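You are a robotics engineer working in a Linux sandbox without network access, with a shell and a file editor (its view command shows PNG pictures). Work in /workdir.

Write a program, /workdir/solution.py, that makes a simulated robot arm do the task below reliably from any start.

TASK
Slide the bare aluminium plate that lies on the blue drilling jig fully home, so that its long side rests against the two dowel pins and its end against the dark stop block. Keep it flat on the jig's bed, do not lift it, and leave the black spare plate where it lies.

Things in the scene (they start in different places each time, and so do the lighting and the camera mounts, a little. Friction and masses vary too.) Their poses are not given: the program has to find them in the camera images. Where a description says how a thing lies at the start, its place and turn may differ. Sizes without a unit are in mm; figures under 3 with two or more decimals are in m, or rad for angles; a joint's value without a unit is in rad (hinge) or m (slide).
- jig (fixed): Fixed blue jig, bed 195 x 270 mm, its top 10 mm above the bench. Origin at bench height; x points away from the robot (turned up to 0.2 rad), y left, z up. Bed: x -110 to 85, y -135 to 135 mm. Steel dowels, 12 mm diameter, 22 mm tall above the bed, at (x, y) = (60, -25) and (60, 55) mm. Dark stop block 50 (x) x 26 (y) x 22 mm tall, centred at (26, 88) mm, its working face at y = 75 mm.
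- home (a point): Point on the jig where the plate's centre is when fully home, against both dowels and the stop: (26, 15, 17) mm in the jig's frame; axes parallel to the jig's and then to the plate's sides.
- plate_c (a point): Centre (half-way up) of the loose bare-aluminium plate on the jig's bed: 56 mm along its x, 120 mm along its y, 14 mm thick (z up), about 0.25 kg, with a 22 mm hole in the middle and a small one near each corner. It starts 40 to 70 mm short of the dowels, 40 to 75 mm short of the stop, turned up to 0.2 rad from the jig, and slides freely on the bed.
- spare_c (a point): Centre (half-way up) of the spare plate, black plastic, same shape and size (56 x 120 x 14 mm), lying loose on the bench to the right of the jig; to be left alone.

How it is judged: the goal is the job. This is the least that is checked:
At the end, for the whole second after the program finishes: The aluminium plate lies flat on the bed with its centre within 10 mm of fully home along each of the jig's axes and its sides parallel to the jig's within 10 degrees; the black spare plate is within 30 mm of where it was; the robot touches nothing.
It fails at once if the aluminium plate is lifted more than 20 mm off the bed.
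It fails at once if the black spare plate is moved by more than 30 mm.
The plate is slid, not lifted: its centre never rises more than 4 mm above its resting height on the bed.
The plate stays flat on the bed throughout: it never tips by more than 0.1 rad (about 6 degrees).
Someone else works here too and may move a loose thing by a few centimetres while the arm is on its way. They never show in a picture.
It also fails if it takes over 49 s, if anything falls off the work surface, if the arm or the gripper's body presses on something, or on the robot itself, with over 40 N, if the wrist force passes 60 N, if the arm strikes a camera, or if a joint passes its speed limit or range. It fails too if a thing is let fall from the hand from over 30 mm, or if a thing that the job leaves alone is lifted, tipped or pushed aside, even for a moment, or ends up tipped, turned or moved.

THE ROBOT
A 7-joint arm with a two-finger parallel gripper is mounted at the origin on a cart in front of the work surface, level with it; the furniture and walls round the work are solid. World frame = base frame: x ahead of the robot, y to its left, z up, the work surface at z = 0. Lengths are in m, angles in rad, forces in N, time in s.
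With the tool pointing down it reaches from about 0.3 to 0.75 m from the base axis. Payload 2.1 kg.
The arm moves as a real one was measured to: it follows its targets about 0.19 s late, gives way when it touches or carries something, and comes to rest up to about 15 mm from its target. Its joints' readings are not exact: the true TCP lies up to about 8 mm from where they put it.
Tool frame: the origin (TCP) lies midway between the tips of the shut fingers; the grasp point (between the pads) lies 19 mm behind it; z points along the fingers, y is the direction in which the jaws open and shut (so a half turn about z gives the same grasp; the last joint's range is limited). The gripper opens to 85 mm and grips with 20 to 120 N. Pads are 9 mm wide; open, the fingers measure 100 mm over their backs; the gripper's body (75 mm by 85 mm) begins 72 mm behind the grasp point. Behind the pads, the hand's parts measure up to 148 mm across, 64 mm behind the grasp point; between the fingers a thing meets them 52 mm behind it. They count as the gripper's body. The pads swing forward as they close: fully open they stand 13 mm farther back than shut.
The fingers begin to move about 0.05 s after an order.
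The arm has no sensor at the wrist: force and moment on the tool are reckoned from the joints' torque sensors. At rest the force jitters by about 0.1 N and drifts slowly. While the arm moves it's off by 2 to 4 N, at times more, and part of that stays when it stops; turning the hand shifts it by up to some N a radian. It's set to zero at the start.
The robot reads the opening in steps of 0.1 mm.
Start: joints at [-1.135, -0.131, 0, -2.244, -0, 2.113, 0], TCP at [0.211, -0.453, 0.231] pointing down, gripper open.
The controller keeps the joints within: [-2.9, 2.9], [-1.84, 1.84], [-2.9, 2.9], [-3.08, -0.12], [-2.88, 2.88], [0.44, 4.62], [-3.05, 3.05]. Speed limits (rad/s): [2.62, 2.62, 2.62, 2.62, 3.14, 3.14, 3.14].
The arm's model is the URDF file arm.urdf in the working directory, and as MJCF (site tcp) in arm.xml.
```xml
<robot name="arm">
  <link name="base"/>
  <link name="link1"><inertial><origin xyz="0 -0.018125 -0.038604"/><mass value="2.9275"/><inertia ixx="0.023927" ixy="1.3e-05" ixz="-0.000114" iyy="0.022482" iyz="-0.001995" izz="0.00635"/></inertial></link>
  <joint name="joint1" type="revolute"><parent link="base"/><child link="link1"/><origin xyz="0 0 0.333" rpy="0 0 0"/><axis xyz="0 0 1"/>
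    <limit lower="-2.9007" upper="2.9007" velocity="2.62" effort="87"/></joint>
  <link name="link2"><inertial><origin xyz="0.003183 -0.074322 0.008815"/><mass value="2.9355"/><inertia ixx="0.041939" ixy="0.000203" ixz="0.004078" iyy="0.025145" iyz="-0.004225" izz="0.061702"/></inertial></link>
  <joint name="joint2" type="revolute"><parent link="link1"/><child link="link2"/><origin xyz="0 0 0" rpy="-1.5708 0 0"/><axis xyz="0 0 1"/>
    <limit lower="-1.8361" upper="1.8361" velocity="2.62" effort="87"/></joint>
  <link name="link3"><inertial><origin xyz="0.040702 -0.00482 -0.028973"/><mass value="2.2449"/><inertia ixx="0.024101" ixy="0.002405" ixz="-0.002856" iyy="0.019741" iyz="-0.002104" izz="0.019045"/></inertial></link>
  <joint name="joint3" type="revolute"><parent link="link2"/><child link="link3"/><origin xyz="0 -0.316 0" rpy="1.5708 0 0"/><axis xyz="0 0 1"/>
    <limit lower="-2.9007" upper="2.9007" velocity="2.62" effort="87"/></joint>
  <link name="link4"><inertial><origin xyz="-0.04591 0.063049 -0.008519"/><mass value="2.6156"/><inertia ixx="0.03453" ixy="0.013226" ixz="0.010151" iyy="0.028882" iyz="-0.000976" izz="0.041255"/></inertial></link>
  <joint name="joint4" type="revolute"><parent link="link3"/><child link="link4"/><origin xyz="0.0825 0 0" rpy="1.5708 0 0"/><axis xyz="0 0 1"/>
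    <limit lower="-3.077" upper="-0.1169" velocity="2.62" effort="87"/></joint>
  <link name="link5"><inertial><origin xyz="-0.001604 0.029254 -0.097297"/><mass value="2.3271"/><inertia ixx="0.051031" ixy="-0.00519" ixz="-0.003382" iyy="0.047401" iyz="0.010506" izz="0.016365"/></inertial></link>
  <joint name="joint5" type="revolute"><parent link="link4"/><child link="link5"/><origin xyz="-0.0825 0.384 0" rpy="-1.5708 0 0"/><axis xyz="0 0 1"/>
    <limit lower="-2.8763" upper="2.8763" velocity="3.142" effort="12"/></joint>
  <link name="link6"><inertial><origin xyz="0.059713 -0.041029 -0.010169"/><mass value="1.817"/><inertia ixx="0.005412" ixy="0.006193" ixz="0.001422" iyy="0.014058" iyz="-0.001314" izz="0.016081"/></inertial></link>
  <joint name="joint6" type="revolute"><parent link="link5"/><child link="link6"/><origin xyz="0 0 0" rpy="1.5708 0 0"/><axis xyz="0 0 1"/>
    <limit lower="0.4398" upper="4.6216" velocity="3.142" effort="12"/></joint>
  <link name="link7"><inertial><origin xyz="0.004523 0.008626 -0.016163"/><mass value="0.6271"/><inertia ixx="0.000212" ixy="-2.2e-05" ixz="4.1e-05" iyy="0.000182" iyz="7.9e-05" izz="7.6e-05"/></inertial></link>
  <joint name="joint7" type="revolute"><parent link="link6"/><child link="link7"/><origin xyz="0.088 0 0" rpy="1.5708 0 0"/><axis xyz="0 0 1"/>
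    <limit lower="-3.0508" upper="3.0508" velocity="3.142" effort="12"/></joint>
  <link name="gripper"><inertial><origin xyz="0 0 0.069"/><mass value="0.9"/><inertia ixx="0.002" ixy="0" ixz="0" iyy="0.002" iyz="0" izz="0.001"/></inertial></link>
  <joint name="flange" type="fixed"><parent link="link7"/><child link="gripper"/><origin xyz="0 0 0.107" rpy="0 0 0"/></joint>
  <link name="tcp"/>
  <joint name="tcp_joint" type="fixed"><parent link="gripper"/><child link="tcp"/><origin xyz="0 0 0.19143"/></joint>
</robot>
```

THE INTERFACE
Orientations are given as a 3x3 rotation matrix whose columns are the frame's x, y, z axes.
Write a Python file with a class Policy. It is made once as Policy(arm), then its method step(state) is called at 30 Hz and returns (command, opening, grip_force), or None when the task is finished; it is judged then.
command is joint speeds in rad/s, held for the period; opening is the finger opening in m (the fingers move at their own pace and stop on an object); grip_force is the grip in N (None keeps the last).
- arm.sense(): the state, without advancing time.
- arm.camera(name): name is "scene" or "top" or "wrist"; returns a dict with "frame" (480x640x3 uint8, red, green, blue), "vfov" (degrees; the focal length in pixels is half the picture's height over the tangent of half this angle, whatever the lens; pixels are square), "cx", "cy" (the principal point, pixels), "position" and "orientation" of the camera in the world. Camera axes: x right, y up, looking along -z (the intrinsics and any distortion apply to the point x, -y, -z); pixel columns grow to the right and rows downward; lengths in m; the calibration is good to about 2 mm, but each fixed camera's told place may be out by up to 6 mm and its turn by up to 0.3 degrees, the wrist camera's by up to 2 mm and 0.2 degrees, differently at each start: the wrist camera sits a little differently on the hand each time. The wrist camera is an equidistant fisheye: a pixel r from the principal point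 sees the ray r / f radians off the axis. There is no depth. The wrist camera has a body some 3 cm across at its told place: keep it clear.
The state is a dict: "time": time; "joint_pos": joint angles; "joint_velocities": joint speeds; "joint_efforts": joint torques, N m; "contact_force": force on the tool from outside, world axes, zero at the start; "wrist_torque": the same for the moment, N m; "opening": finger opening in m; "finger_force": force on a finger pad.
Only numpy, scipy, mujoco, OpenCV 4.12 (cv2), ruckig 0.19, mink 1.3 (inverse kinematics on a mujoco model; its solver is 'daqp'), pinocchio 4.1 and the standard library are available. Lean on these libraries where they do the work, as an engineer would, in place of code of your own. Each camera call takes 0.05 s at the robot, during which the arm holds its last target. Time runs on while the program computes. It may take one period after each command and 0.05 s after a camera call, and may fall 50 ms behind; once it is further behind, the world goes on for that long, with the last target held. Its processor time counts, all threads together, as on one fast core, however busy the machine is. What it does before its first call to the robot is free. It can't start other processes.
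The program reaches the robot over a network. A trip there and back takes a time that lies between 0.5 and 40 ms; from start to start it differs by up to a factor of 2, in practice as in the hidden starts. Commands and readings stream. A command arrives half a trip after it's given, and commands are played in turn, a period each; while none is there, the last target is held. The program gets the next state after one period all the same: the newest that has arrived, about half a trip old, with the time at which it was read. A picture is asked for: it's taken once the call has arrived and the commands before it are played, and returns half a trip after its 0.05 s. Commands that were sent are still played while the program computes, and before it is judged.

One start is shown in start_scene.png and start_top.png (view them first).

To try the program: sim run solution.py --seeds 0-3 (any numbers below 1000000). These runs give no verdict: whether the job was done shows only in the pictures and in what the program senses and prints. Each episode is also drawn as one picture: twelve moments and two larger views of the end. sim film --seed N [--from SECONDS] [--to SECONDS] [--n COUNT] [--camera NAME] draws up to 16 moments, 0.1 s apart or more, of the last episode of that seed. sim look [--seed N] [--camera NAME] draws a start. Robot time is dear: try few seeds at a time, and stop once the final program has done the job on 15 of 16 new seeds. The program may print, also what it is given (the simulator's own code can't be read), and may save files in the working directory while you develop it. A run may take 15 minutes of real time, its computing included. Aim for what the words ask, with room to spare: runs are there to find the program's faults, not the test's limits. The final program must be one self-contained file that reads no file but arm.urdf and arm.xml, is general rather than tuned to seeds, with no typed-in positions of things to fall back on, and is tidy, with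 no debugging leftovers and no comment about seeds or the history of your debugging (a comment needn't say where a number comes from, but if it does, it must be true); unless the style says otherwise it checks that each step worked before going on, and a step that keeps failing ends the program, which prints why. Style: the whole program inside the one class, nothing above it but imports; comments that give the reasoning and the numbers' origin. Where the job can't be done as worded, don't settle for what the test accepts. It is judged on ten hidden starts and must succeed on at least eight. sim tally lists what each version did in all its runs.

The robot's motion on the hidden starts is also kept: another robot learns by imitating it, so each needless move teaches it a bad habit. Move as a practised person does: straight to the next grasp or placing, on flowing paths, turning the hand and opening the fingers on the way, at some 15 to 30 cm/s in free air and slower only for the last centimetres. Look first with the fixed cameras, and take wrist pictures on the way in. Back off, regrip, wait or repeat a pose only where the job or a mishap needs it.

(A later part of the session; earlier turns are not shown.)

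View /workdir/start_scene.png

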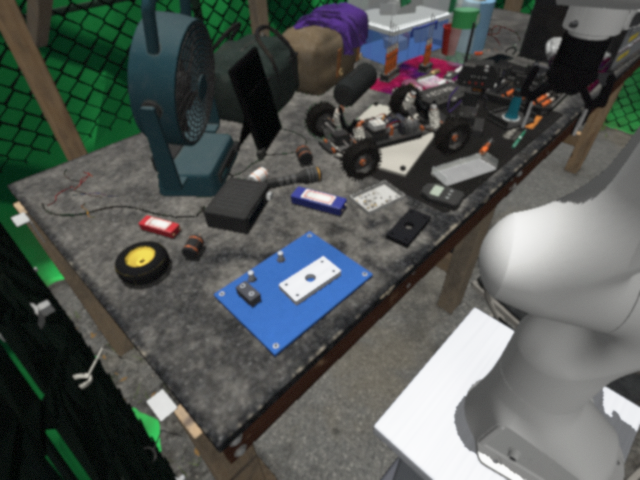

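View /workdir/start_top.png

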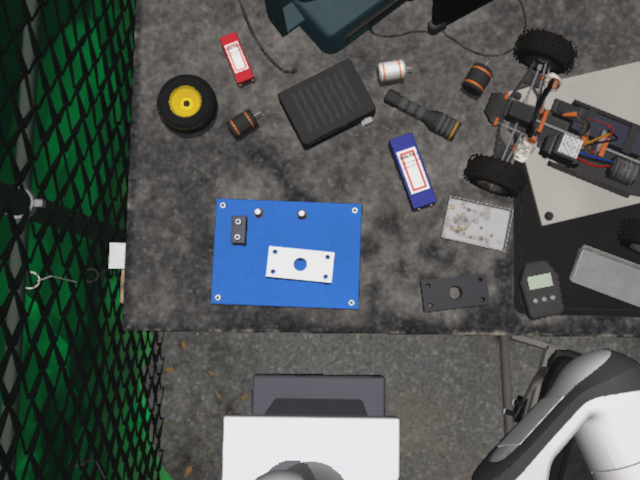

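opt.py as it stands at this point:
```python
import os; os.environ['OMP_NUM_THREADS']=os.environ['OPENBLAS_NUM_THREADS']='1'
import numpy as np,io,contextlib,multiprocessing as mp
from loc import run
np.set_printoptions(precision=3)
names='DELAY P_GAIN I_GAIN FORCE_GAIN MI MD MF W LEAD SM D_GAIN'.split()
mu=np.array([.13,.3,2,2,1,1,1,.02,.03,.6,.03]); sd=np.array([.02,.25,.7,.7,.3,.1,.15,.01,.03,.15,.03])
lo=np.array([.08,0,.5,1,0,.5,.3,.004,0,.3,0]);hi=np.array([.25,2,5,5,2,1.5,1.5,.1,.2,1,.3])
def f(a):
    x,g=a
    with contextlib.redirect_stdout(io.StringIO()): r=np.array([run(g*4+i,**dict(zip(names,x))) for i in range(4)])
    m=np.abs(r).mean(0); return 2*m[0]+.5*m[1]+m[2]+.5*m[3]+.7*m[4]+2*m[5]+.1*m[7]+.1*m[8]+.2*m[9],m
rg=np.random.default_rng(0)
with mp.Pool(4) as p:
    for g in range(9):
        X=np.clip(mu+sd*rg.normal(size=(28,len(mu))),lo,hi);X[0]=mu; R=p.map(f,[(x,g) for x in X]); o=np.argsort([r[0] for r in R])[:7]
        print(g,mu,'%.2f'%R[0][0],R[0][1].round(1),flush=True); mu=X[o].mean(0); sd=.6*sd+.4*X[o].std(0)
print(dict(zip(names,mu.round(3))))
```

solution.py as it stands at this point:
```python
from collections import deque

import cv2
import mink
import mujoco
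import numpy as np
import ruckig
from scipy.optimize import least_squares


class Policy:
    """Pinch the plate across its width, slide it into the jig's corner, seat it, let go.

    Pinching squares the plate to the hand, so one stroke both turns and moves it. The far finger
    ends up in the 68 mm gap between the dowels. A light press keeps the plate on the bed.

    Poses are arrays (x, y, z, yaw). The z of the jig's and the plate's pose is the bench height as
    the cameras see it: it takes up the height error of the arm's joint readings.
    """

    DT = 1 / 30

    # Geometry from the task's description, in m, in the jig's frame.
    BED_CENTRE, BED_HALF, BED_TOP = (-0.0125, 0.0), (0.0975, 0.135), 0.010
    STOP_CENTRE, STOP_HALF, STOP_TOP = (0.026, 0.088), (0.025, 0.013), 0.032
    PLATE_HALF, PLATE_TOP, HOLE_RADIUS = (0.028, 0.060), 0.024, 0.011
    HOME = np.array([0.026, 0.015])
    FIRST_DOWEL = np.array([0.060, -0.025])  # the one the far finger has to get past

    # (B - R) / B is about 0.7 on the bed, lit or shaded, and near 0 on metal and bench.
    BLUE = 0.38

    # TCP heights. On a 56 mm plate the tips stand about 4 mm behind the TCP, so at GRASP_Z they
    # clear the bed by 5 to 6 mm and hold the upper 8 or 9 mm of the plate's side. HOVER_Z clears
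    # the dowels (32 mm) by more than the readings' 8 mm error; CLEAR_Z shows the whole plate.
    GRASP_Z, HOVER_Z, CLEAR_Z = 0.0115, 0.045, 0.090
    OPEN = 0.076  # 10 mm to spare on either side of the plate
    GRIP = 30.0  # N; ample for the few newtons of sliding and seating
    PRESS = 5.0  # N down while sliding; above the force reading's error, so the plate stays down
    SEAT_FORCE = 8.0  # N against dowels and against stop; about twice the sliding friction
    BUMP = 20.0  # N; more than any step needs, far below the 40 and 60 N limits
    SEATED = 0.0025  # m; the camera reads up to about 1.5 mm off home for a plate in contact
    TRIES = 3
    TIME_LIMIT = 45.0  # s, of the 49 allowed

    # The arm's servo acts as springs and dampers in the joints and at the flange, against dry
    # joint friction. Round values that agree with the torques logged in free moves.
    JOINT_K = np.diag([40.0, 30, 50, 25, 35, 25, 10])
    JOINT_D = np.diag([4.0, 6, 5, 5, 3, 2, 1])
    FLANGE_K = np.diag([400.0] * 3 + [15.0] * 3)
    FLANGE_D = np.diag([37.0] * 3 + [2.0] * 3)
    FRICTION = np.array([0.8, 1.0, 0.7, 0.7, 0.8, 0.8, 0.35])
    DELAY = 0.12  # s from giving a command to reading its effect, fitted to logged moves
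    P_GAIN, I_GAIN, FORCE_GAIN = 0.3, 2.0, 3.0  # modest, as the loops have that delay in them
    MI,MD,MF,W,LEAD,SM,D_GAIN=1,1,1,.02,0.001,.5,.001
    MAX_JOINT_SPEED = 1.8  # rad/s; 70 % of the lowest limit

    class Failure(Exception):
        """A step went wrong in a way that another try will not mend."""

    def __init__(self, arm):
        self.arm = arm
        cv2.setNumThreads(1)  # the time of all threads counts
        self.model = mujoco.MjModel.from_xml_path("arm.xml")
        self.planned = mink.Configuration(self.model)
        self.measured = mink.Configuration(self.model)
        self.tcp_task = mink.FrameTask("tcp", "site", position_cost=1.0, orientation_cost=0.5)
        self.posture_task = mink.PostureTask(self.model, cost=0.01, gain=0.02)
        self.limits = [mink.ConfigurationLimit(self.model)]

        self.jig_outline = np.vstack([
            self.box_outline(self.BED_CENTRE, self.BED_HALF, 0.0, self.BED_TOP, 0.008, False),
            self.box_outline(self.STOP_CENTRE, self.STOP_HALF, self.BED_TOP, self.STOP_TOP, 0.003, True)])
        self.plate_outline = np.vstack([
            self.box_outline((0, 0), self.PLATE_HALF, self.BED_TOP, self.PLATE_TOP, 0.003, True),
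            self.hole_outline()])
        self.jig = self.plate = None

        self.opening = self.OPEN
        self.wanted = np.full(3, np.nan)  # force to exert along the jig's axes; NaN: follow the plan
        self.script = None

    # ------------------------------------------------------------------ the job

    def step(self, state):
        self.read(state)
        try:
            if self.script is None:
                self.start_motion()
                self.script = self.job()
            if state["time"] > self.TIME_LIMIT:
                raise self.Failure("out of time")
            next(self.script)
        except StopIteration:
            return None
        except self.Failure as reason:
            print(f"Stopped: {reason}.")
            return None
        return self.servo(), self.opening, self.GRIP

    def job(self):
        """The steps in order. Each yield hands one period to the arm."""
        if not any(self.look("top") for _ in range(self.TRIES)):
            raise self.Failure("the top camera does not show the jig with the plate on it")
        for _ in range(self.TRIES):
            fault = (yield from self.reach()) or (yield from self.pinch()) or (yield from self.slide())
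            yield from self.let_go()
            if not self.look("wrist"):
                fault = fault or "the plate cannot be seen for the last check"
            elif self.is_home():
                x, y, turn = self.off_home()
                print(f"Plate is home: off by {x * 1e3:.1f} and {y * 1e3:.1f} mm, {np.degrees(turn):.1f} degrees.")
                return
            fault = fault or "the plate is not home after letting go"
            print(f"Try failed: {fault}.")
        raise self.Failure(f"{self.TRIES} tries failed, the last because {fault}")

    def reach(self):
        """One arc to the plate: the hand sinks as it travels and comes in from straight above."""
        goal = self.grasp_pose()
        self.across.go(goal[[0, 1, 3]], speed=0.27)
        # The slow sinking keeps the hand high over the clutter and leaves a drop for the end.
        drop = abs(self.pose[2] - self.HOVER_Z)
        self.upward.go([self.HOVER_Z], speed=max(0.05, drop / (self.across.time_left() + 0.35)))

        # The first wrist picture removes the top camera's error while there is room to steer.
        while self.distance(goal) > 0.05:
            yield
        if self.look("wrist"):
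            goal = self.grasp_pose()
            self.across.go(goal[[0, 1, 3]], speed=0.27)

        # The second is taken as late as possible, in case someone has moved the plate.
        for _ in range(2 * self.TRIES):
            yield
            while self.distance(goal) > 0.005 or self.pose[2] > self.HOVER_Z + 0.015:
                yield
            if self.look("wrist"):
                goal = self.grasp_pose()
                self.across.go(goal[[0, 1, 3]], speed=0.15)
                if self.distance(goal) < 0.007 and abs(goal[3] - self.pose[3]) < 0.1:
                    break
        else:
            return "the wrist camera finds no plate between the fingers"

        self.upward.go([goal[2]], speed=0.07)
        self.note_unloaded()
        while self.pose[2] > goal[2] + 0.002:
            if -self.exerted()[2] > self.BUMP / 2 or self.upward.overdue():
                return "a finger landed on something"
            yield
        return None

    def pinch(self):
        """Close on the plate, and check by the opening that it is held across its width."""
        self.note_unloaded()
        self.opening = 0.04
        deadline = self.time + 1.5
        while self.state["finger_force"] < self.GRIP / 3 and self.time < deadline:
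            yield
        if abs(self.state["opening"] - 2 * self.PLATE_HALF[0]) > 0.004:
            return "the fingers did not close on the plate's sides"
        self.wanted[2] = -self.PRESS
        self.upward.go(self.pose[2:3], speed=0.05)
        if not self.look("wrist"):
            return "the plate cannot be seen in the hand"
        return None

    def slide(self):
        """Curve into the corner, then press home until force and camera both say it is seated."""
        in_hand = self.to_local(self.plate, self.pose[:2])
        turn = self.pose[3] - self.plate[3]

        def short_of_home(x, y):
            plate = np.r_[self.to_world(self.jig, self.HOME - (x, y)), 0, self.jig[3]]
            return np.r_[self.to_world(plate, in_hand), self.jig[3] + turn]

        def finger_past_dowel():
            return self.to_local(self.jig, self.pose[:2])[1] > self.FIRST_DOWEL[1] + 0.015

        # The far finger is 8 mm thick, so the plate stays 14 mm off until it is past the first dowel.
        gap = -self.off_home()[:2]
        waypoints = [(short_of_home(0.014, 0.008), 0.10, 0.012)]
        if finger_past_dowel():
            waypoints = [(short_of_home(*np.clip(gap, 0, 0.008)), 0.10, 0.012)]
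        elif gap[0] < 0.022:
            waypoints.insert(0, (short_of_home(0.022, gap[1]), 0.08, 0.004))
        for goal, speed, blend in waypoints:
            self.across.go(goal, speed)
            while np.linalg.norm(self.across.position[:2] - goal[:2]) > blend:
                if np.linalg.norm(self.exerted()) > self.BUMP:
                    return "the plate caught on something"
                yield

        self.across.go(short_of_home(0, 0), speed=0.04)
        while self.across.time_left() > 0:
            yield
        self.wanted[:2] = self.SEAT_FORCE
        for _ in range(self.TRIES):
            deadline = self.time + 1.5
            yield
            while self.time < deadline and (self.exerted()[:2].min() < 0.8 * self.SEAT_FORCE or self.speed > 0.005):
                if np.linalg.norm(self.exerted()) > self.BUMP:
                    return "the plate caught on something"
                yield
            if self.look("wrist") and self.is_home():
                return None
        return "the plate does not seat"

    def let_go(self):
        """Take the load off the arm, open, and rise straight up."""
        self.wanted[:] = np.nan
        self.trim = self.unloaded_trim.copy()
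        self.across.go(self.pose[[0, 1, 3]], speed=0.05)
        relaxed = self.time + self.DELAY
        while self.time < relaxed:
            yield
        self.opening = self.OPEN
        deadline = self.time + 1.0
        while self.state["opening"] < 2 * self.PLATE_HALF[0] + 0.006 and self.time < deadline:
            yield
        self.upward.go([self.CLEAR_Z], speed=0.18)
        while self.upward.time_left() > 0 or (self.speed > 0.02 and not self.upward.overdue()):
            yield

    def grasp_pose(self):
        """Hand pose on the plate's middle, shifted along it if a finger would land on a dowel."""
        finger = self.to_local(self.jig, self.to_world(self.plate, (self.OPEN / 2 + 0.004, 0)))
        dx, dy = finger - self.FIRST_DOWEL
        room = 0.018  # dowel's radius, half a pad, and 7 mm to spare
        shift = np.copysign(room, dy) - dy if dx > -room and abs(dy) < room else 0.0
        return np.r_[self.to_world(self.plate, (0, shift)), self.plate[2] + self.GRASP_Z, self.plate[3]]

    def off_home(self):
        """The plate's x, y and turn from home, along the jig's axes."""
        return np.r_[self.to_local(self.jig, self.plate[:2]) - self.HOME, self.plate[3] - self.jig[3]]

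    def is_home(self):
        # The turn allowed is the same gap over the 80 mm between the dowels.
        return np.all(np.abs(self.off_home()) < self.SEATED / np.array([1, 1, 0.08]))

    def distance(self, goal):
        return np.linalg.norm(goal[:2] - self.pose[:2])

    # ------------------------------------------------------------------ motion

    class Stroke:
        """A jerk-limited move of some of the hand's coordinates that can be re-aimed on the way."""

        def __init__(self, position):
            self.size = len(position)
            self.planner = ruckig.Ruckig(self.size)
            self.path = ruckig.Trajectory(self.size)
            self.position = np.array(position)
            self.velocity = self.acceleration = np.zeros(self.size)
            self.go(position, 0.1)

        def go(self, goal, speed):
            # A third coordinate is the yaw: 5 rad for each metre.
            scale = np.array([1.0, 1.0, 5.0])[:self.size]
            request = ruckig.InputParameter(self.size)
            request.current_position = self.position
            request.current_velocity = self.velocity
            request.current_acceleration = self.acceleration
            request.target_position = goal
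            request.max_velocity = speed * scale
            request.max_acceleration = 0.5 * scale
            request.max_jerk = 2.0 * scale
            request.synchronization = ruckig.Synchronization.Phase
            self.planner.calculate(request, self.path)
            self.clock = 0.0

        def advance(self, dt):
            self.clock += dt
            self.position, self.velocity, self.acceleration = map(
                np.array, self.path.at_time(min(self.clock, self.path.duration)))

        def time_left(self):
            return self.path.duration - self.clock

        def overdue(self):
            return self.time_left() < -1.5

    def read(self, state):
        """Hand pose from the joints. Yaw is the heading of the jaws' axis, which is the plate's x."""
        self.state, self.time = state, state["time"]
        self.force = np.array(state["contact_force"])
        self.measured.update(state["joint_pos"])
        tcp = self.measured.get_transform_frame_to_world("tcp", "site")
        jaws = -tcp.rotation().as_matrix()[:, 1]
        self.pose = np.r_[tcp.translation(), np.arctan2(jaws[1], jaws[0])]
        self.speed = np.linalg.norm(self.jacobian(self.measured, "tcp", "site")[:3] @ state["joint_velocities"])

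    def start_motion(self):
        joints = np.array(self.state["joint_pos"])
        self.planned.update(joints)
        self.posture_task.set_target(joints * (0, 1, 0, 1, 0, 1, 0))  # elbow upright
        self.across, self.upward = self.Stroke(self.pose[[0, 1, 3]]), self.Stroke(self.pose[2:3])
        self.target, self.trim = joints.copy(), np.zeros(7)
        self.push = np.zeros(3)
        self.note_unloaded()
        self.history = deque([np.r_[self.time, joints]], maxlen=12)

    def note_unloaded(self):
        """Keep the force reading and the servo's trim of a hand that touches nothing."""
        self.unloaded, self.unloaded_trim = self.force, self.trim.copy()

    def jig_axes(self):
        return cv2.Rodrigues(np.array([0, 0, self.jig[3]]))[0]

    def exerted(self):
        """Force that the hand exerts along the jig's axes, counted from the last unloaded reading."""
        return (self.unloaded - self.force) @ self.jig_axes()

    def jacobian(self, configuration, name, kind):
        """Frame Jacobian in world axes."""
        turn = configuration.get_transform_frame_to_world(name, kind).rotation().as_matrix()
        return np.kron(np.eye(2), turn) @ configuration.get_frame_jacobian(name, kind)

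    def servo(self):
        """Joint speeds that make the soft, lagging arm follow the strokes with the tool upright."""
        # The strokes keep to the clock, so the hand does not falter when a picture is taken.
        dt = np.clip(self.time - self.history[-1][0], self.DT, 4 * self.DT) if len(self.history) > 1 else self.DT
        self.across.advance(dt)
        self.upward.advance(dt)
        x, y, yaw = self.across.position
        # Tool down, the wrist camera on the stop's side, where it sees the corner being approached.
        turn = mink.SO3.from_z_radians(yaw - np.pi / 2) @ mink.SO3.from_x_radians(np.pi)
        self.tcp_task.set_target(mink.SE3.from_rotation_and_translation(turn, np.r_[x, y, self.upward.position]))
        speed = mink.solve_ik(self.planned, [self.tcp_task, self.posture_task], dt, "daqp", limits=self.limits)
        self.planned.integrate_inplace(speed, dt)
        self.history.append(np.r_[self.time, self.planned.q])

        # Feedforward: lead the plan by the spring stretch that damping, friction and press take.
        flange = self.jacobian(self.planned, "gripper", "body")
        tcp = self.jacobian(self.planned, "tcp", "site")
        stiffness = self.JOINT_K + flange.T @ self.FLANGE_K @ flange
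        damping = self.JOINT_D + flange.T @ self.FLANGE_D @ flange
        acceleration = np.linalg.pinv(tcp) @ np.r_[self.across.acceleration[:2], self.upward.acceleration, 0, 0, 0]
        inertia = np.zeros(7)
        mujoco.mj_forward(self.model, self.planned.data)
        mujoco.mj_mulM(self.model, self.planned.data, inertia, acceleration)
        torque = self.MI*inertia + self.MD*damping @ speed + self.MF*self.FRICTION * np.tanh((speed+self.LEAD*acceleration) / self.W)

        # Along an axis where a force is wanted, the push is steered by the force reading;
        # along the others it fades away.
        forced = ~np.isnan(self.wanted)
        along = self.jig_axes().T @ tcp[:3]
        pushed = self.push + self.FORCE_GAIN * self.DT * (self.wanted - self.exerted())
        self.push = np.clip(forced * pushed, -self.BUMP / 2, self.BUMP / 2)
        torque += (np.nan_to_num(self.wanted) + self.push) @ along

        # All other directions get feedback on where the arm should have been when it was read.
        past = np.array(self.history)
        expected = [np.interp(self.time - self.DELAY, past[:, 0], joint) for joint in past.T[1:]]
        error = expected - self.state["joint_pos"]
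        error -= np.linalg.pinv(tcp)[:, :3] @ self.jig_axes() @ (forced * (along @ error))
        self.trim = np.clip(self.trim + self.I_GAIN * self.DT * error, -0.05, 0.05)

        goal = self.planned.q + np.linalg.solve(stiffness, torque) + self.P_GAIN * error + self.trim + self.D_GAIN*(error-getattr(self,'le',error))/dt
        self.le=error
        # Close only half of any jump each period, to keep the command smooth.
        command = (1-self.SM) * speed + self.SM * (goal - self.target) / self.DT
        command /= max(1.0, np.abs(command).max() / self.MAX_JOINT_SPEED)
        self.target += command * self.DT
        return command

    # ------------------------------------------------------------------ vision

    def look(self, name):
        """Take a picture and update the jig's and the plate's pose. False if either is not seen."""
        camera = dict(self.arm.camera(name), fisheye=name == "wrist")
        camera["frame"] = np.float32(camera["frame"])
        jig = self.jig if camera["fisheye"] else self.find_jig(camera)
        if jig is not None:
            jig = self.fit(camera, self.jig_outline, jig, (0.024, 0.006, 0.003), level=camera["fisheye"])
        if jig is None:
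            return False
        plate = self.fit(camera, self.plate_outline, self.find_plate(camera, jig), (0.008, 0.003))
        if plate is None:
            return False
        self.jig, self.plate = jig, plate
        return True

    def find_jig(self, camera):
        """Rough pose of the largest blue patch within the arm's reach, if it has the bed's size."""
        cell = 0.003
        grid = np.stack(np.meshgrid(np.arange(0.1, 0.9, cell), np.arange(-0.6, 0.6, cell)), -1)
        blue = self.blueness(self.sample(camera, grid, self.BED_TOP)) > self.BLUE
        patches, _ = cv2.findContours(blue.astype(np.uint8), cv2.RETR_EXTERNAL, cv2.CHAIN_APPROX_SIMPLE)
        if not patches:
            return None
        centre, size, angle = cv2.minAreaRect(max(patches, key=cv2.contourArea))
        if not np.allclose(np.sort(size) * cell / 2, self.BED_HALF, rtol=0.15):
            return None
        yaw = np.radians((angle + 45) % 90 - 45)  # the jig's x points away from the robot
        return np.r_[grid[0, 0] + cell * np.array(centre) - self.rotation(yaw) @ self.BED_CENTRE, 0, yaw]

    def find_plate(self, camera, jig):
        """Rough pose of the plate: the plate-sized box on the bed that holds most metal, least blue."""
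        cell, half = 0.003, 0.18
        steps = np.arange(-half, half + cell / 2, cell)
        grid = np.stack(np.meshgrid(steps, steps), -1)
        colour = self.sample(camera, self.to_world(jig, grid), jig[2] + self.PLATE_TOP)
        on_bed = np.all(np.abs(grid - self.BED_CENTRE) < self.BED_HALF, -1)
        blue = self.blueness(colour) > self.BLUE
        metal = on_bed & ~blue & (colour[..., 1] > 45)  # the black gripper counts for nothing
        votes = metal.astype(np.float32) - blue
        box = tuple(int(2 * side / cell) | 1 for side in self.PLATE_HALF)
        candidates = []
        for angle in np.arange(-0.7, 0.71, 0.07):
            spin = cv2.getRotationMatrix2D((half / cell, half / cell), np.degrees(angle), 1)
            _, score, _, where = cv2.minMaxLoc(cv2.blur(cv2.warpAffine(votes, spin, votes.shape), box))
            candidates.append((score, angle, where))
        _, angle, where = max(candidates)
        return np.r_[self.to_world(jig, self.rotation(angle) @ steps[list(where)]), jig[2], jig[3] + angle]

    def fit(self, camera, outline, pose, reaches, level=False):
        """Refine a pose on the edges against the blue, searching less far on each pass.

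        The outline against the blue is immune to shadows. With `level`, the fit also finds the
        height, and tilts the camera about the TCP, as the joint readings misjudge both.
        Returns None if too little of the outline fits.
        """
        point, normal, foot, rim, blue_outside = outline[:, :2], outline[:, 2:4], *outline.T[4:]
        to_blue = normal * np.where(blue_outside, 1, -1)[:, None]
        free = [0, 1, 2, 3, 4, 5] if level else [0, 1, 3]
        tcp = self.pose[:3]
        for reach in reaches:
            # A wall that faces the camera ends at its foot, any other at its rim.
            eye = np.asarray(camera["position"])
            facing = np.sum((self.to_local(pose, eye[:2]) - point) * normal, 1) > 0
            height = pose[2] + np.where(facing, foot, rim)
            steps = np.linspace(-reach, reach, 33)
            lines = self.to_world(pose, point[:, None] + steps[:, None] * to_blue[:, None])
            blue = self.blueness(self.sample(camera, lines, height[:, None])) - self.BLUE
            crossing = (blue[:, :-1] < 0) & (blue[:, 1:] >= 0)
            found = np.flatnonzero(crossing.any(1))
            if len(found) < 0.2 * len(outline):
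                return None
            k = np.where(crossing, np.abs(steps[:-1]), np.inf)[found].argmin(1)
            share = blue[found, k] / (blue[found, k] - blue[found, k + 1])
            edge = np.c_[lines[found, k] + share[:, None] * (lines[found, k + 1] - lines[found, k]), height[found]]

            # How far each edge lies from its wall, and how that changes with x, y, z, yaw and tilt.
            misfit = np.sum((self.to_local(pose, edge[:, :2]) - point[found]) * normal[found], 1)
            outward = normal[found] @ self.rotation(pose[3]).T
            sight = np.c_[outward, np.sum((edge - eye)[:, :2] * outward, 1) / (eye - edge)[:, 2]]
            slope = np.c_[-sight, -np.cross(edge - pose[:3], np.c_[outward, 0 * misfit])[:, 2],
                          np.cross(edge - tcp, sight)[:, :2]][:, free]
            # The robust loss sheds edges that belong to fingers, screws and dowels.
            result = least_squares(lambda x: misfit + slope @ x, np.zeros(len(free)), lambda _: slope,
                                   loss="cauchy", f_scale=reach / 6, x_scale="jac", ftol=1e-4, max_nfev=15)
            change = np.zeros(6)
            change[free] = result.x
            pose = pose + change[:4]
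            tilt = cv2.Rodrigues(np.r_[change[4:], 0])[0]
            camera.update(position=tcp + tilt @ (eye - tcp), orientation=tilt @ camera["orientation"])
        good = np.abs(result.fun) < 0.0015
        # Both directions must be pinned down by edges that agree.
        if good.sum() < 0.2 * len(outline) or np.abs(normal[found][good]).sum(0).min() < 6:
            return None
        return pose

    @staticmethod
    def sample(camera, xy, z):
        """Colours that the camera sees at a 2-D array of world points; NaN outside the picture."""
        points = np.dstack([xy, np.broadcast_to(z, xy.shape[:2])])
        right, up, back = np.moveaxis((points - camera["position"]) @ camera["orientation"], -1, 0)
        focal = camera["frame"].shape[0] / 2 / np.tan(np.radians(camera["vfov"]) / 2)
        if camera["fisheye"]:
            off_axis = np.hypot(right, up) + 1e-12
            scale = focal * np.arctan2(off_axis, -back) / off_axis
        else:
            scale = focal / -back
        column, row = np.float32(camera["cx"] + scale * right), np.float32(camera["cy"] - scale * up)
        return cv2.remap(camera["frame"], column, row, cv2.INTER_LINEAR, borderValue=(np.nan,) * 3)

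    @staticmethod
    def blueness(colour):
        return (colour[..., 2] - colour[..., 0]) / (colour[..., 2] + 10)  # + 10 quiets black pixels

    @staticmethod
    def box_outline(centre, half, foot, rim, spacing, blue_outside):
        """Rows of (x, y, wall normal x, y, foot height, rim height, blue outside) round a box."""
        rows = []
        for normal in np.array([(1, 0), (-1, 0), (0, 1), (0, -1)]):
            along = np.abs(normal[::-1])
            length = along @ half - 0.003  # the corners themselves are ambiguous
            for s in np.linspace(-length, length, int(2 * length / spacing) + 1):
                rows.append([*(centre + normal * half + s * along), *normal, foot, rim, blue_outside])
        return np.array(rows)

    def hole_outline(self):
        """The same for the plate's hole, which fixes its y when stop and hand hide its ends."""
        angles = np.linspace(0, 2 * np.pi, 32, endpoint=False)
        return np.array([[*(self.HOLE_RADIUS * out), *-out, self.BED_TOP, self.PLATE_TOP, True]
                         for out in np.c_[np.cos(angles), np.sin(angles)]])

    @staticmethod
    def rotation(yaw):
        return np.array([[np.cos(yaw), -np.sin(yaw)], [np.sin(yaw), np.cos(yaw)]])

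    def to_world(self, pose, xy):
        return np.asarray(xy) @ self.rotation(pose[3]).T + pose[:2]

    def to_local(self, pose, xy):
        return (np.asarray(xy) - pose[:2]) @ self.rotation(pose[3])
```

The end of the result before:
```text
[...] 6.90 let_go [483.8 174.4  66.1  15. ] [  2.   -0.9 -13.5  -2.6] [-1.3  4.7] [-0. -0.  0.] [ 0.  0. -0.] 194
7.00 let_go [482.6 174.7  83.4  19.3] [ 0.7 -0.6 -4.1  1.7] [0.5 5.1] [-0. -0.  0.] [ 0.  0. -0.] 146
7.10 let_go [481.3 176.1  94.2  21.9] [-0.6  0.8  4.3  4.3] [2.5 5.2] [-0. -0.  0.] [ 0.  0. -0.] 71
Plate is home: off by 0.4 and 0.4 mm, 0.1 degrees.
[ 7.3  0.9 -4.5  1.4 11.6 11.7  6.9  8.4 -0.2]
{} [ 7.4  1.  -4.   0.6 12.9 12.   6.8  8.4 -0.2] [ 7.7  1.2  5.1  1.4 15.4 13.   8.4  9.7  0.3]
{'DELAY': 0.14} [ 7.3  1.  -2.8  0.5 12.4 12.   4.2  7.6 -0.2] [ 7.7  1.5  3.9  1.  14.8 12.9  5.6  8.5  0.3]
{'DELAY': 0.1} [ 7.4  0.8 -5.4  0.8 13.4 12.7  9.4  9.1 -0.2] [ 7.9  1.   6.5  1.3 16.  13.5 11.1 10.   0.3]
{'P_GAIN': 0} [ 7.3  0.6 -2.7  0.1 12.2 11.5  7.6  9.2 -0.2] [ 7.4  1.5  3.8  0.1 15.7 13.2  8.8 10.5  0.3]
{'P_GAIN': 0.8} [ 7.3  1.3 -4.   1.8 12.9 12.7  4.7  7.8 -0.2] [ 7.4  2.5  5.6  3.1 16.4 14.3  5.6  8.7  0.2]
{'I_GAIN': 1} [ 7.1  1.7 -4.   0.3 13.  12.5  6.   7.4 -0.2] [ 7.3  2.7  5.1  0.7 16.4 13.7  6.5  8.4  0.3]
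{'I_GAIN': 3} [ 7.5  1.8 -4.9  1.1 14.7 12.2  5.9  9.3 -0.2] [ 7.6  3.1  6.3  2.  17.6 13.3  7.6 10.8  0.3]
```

```bash
cd /workdir; sed -i 's/np.clip(forced \* pushed,/np.clip(np.where(forced, pushed, 0),/' solution.py; rm -f MUJOCO_LOG.TXT; time python opt.py
```

```text
0 [0.13 0.3  2.   2.   1.   1.   1.   0.02 0.03 0.6  0.03] 26.68 [ 4.4 12.4  7.3  1.3  1.3  0.1  7.7 13.3  0.5  6.   0.1]
1 [0.143 0.34  2.404 1.89  1.019 0.978 0.861 0.022 0.026 0.566 0.045] 24.18 [ 3.9 11.2  7.4  0.9  1.   0.1  7.7 14.6  0.8  3.6  0.2]
2 [0.154 0.398 2.76  1.748 1.078 0.958 0.762 0.022 0.035 0.528 0.055] 22.25 [ 3.5  9.7  7.3  0.5  0.5  0.   5.9 14.3  2.5  3.4  0.2]
3 [0.157 0.41  2.555 1.68  1.16  0.951 0.663 0.019 0.037 0.443 0.044] 23.15 [ 4.   7.9  7.4  1.1  0.8  0.1  5.5 15.2  3.5  3.6  0.2]
4 [0.159 0.394 2.644 1.328 1.03  0.898 0.648 0.018 0.043 0.396 0.06 ] 22.56 [ 3.7  7.3  7.5  0.9  1.4  0.1  6.2 13.9  0.8  4.7  0.2]
5 [0.17  0.414 2.702 1.429 1.096 0.827 0.63  0.019 0.032 0.424 0.072] 22.21 [ 3.5  7.8  7.5  1.1  0.9  0.   6.4 15.3  3.3  2.8  0.3]
6 [0.164 0.403 2.915 1.286 1.081 0.789 0.618 0.017 0.031 0.423 0.073] 21.15 [ 3.4  7.4  7.4  0.8  0.7  0.   6.2 13.8  2.9  3.6  0.2]
7 [0.166 0.325 2.812 1.427 1.03  0.767 0.513 0.019 0.049 0.39  0.073] 20.93 [ 3.4  6.9  7.4  1.   0.4  0.   6.9 13.8  1.8  4.2  0.2]
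8 [0.169 0.348 2.758 1.422 0.936 0.763 0.481 0.017 0.054 0.397 0.081] 21.29 [ 3.3  7.4  7.6  1.   0.6  0.   8.3 15.4  2.   2.8  0.3]
{'DELAY': np.float64(0.169), 'P_GAIN': np.float64(0.384), 'I_GAIN': np.float64(2.75), 'FORCE_GAIN': np.float64(1.206), 'MI': np.float64(0.946), 'MD': np.float64(0.737), 'MF': np.float64(0.504), 'W': np.float64(0.016), 'LEAD': np.float64(0.053), 'SM': np.float64(0.372), 'D_GAIN': np.float64(0.082)}

real	6m18.072s
user	22m7.426s
sys	0m3.024s
```

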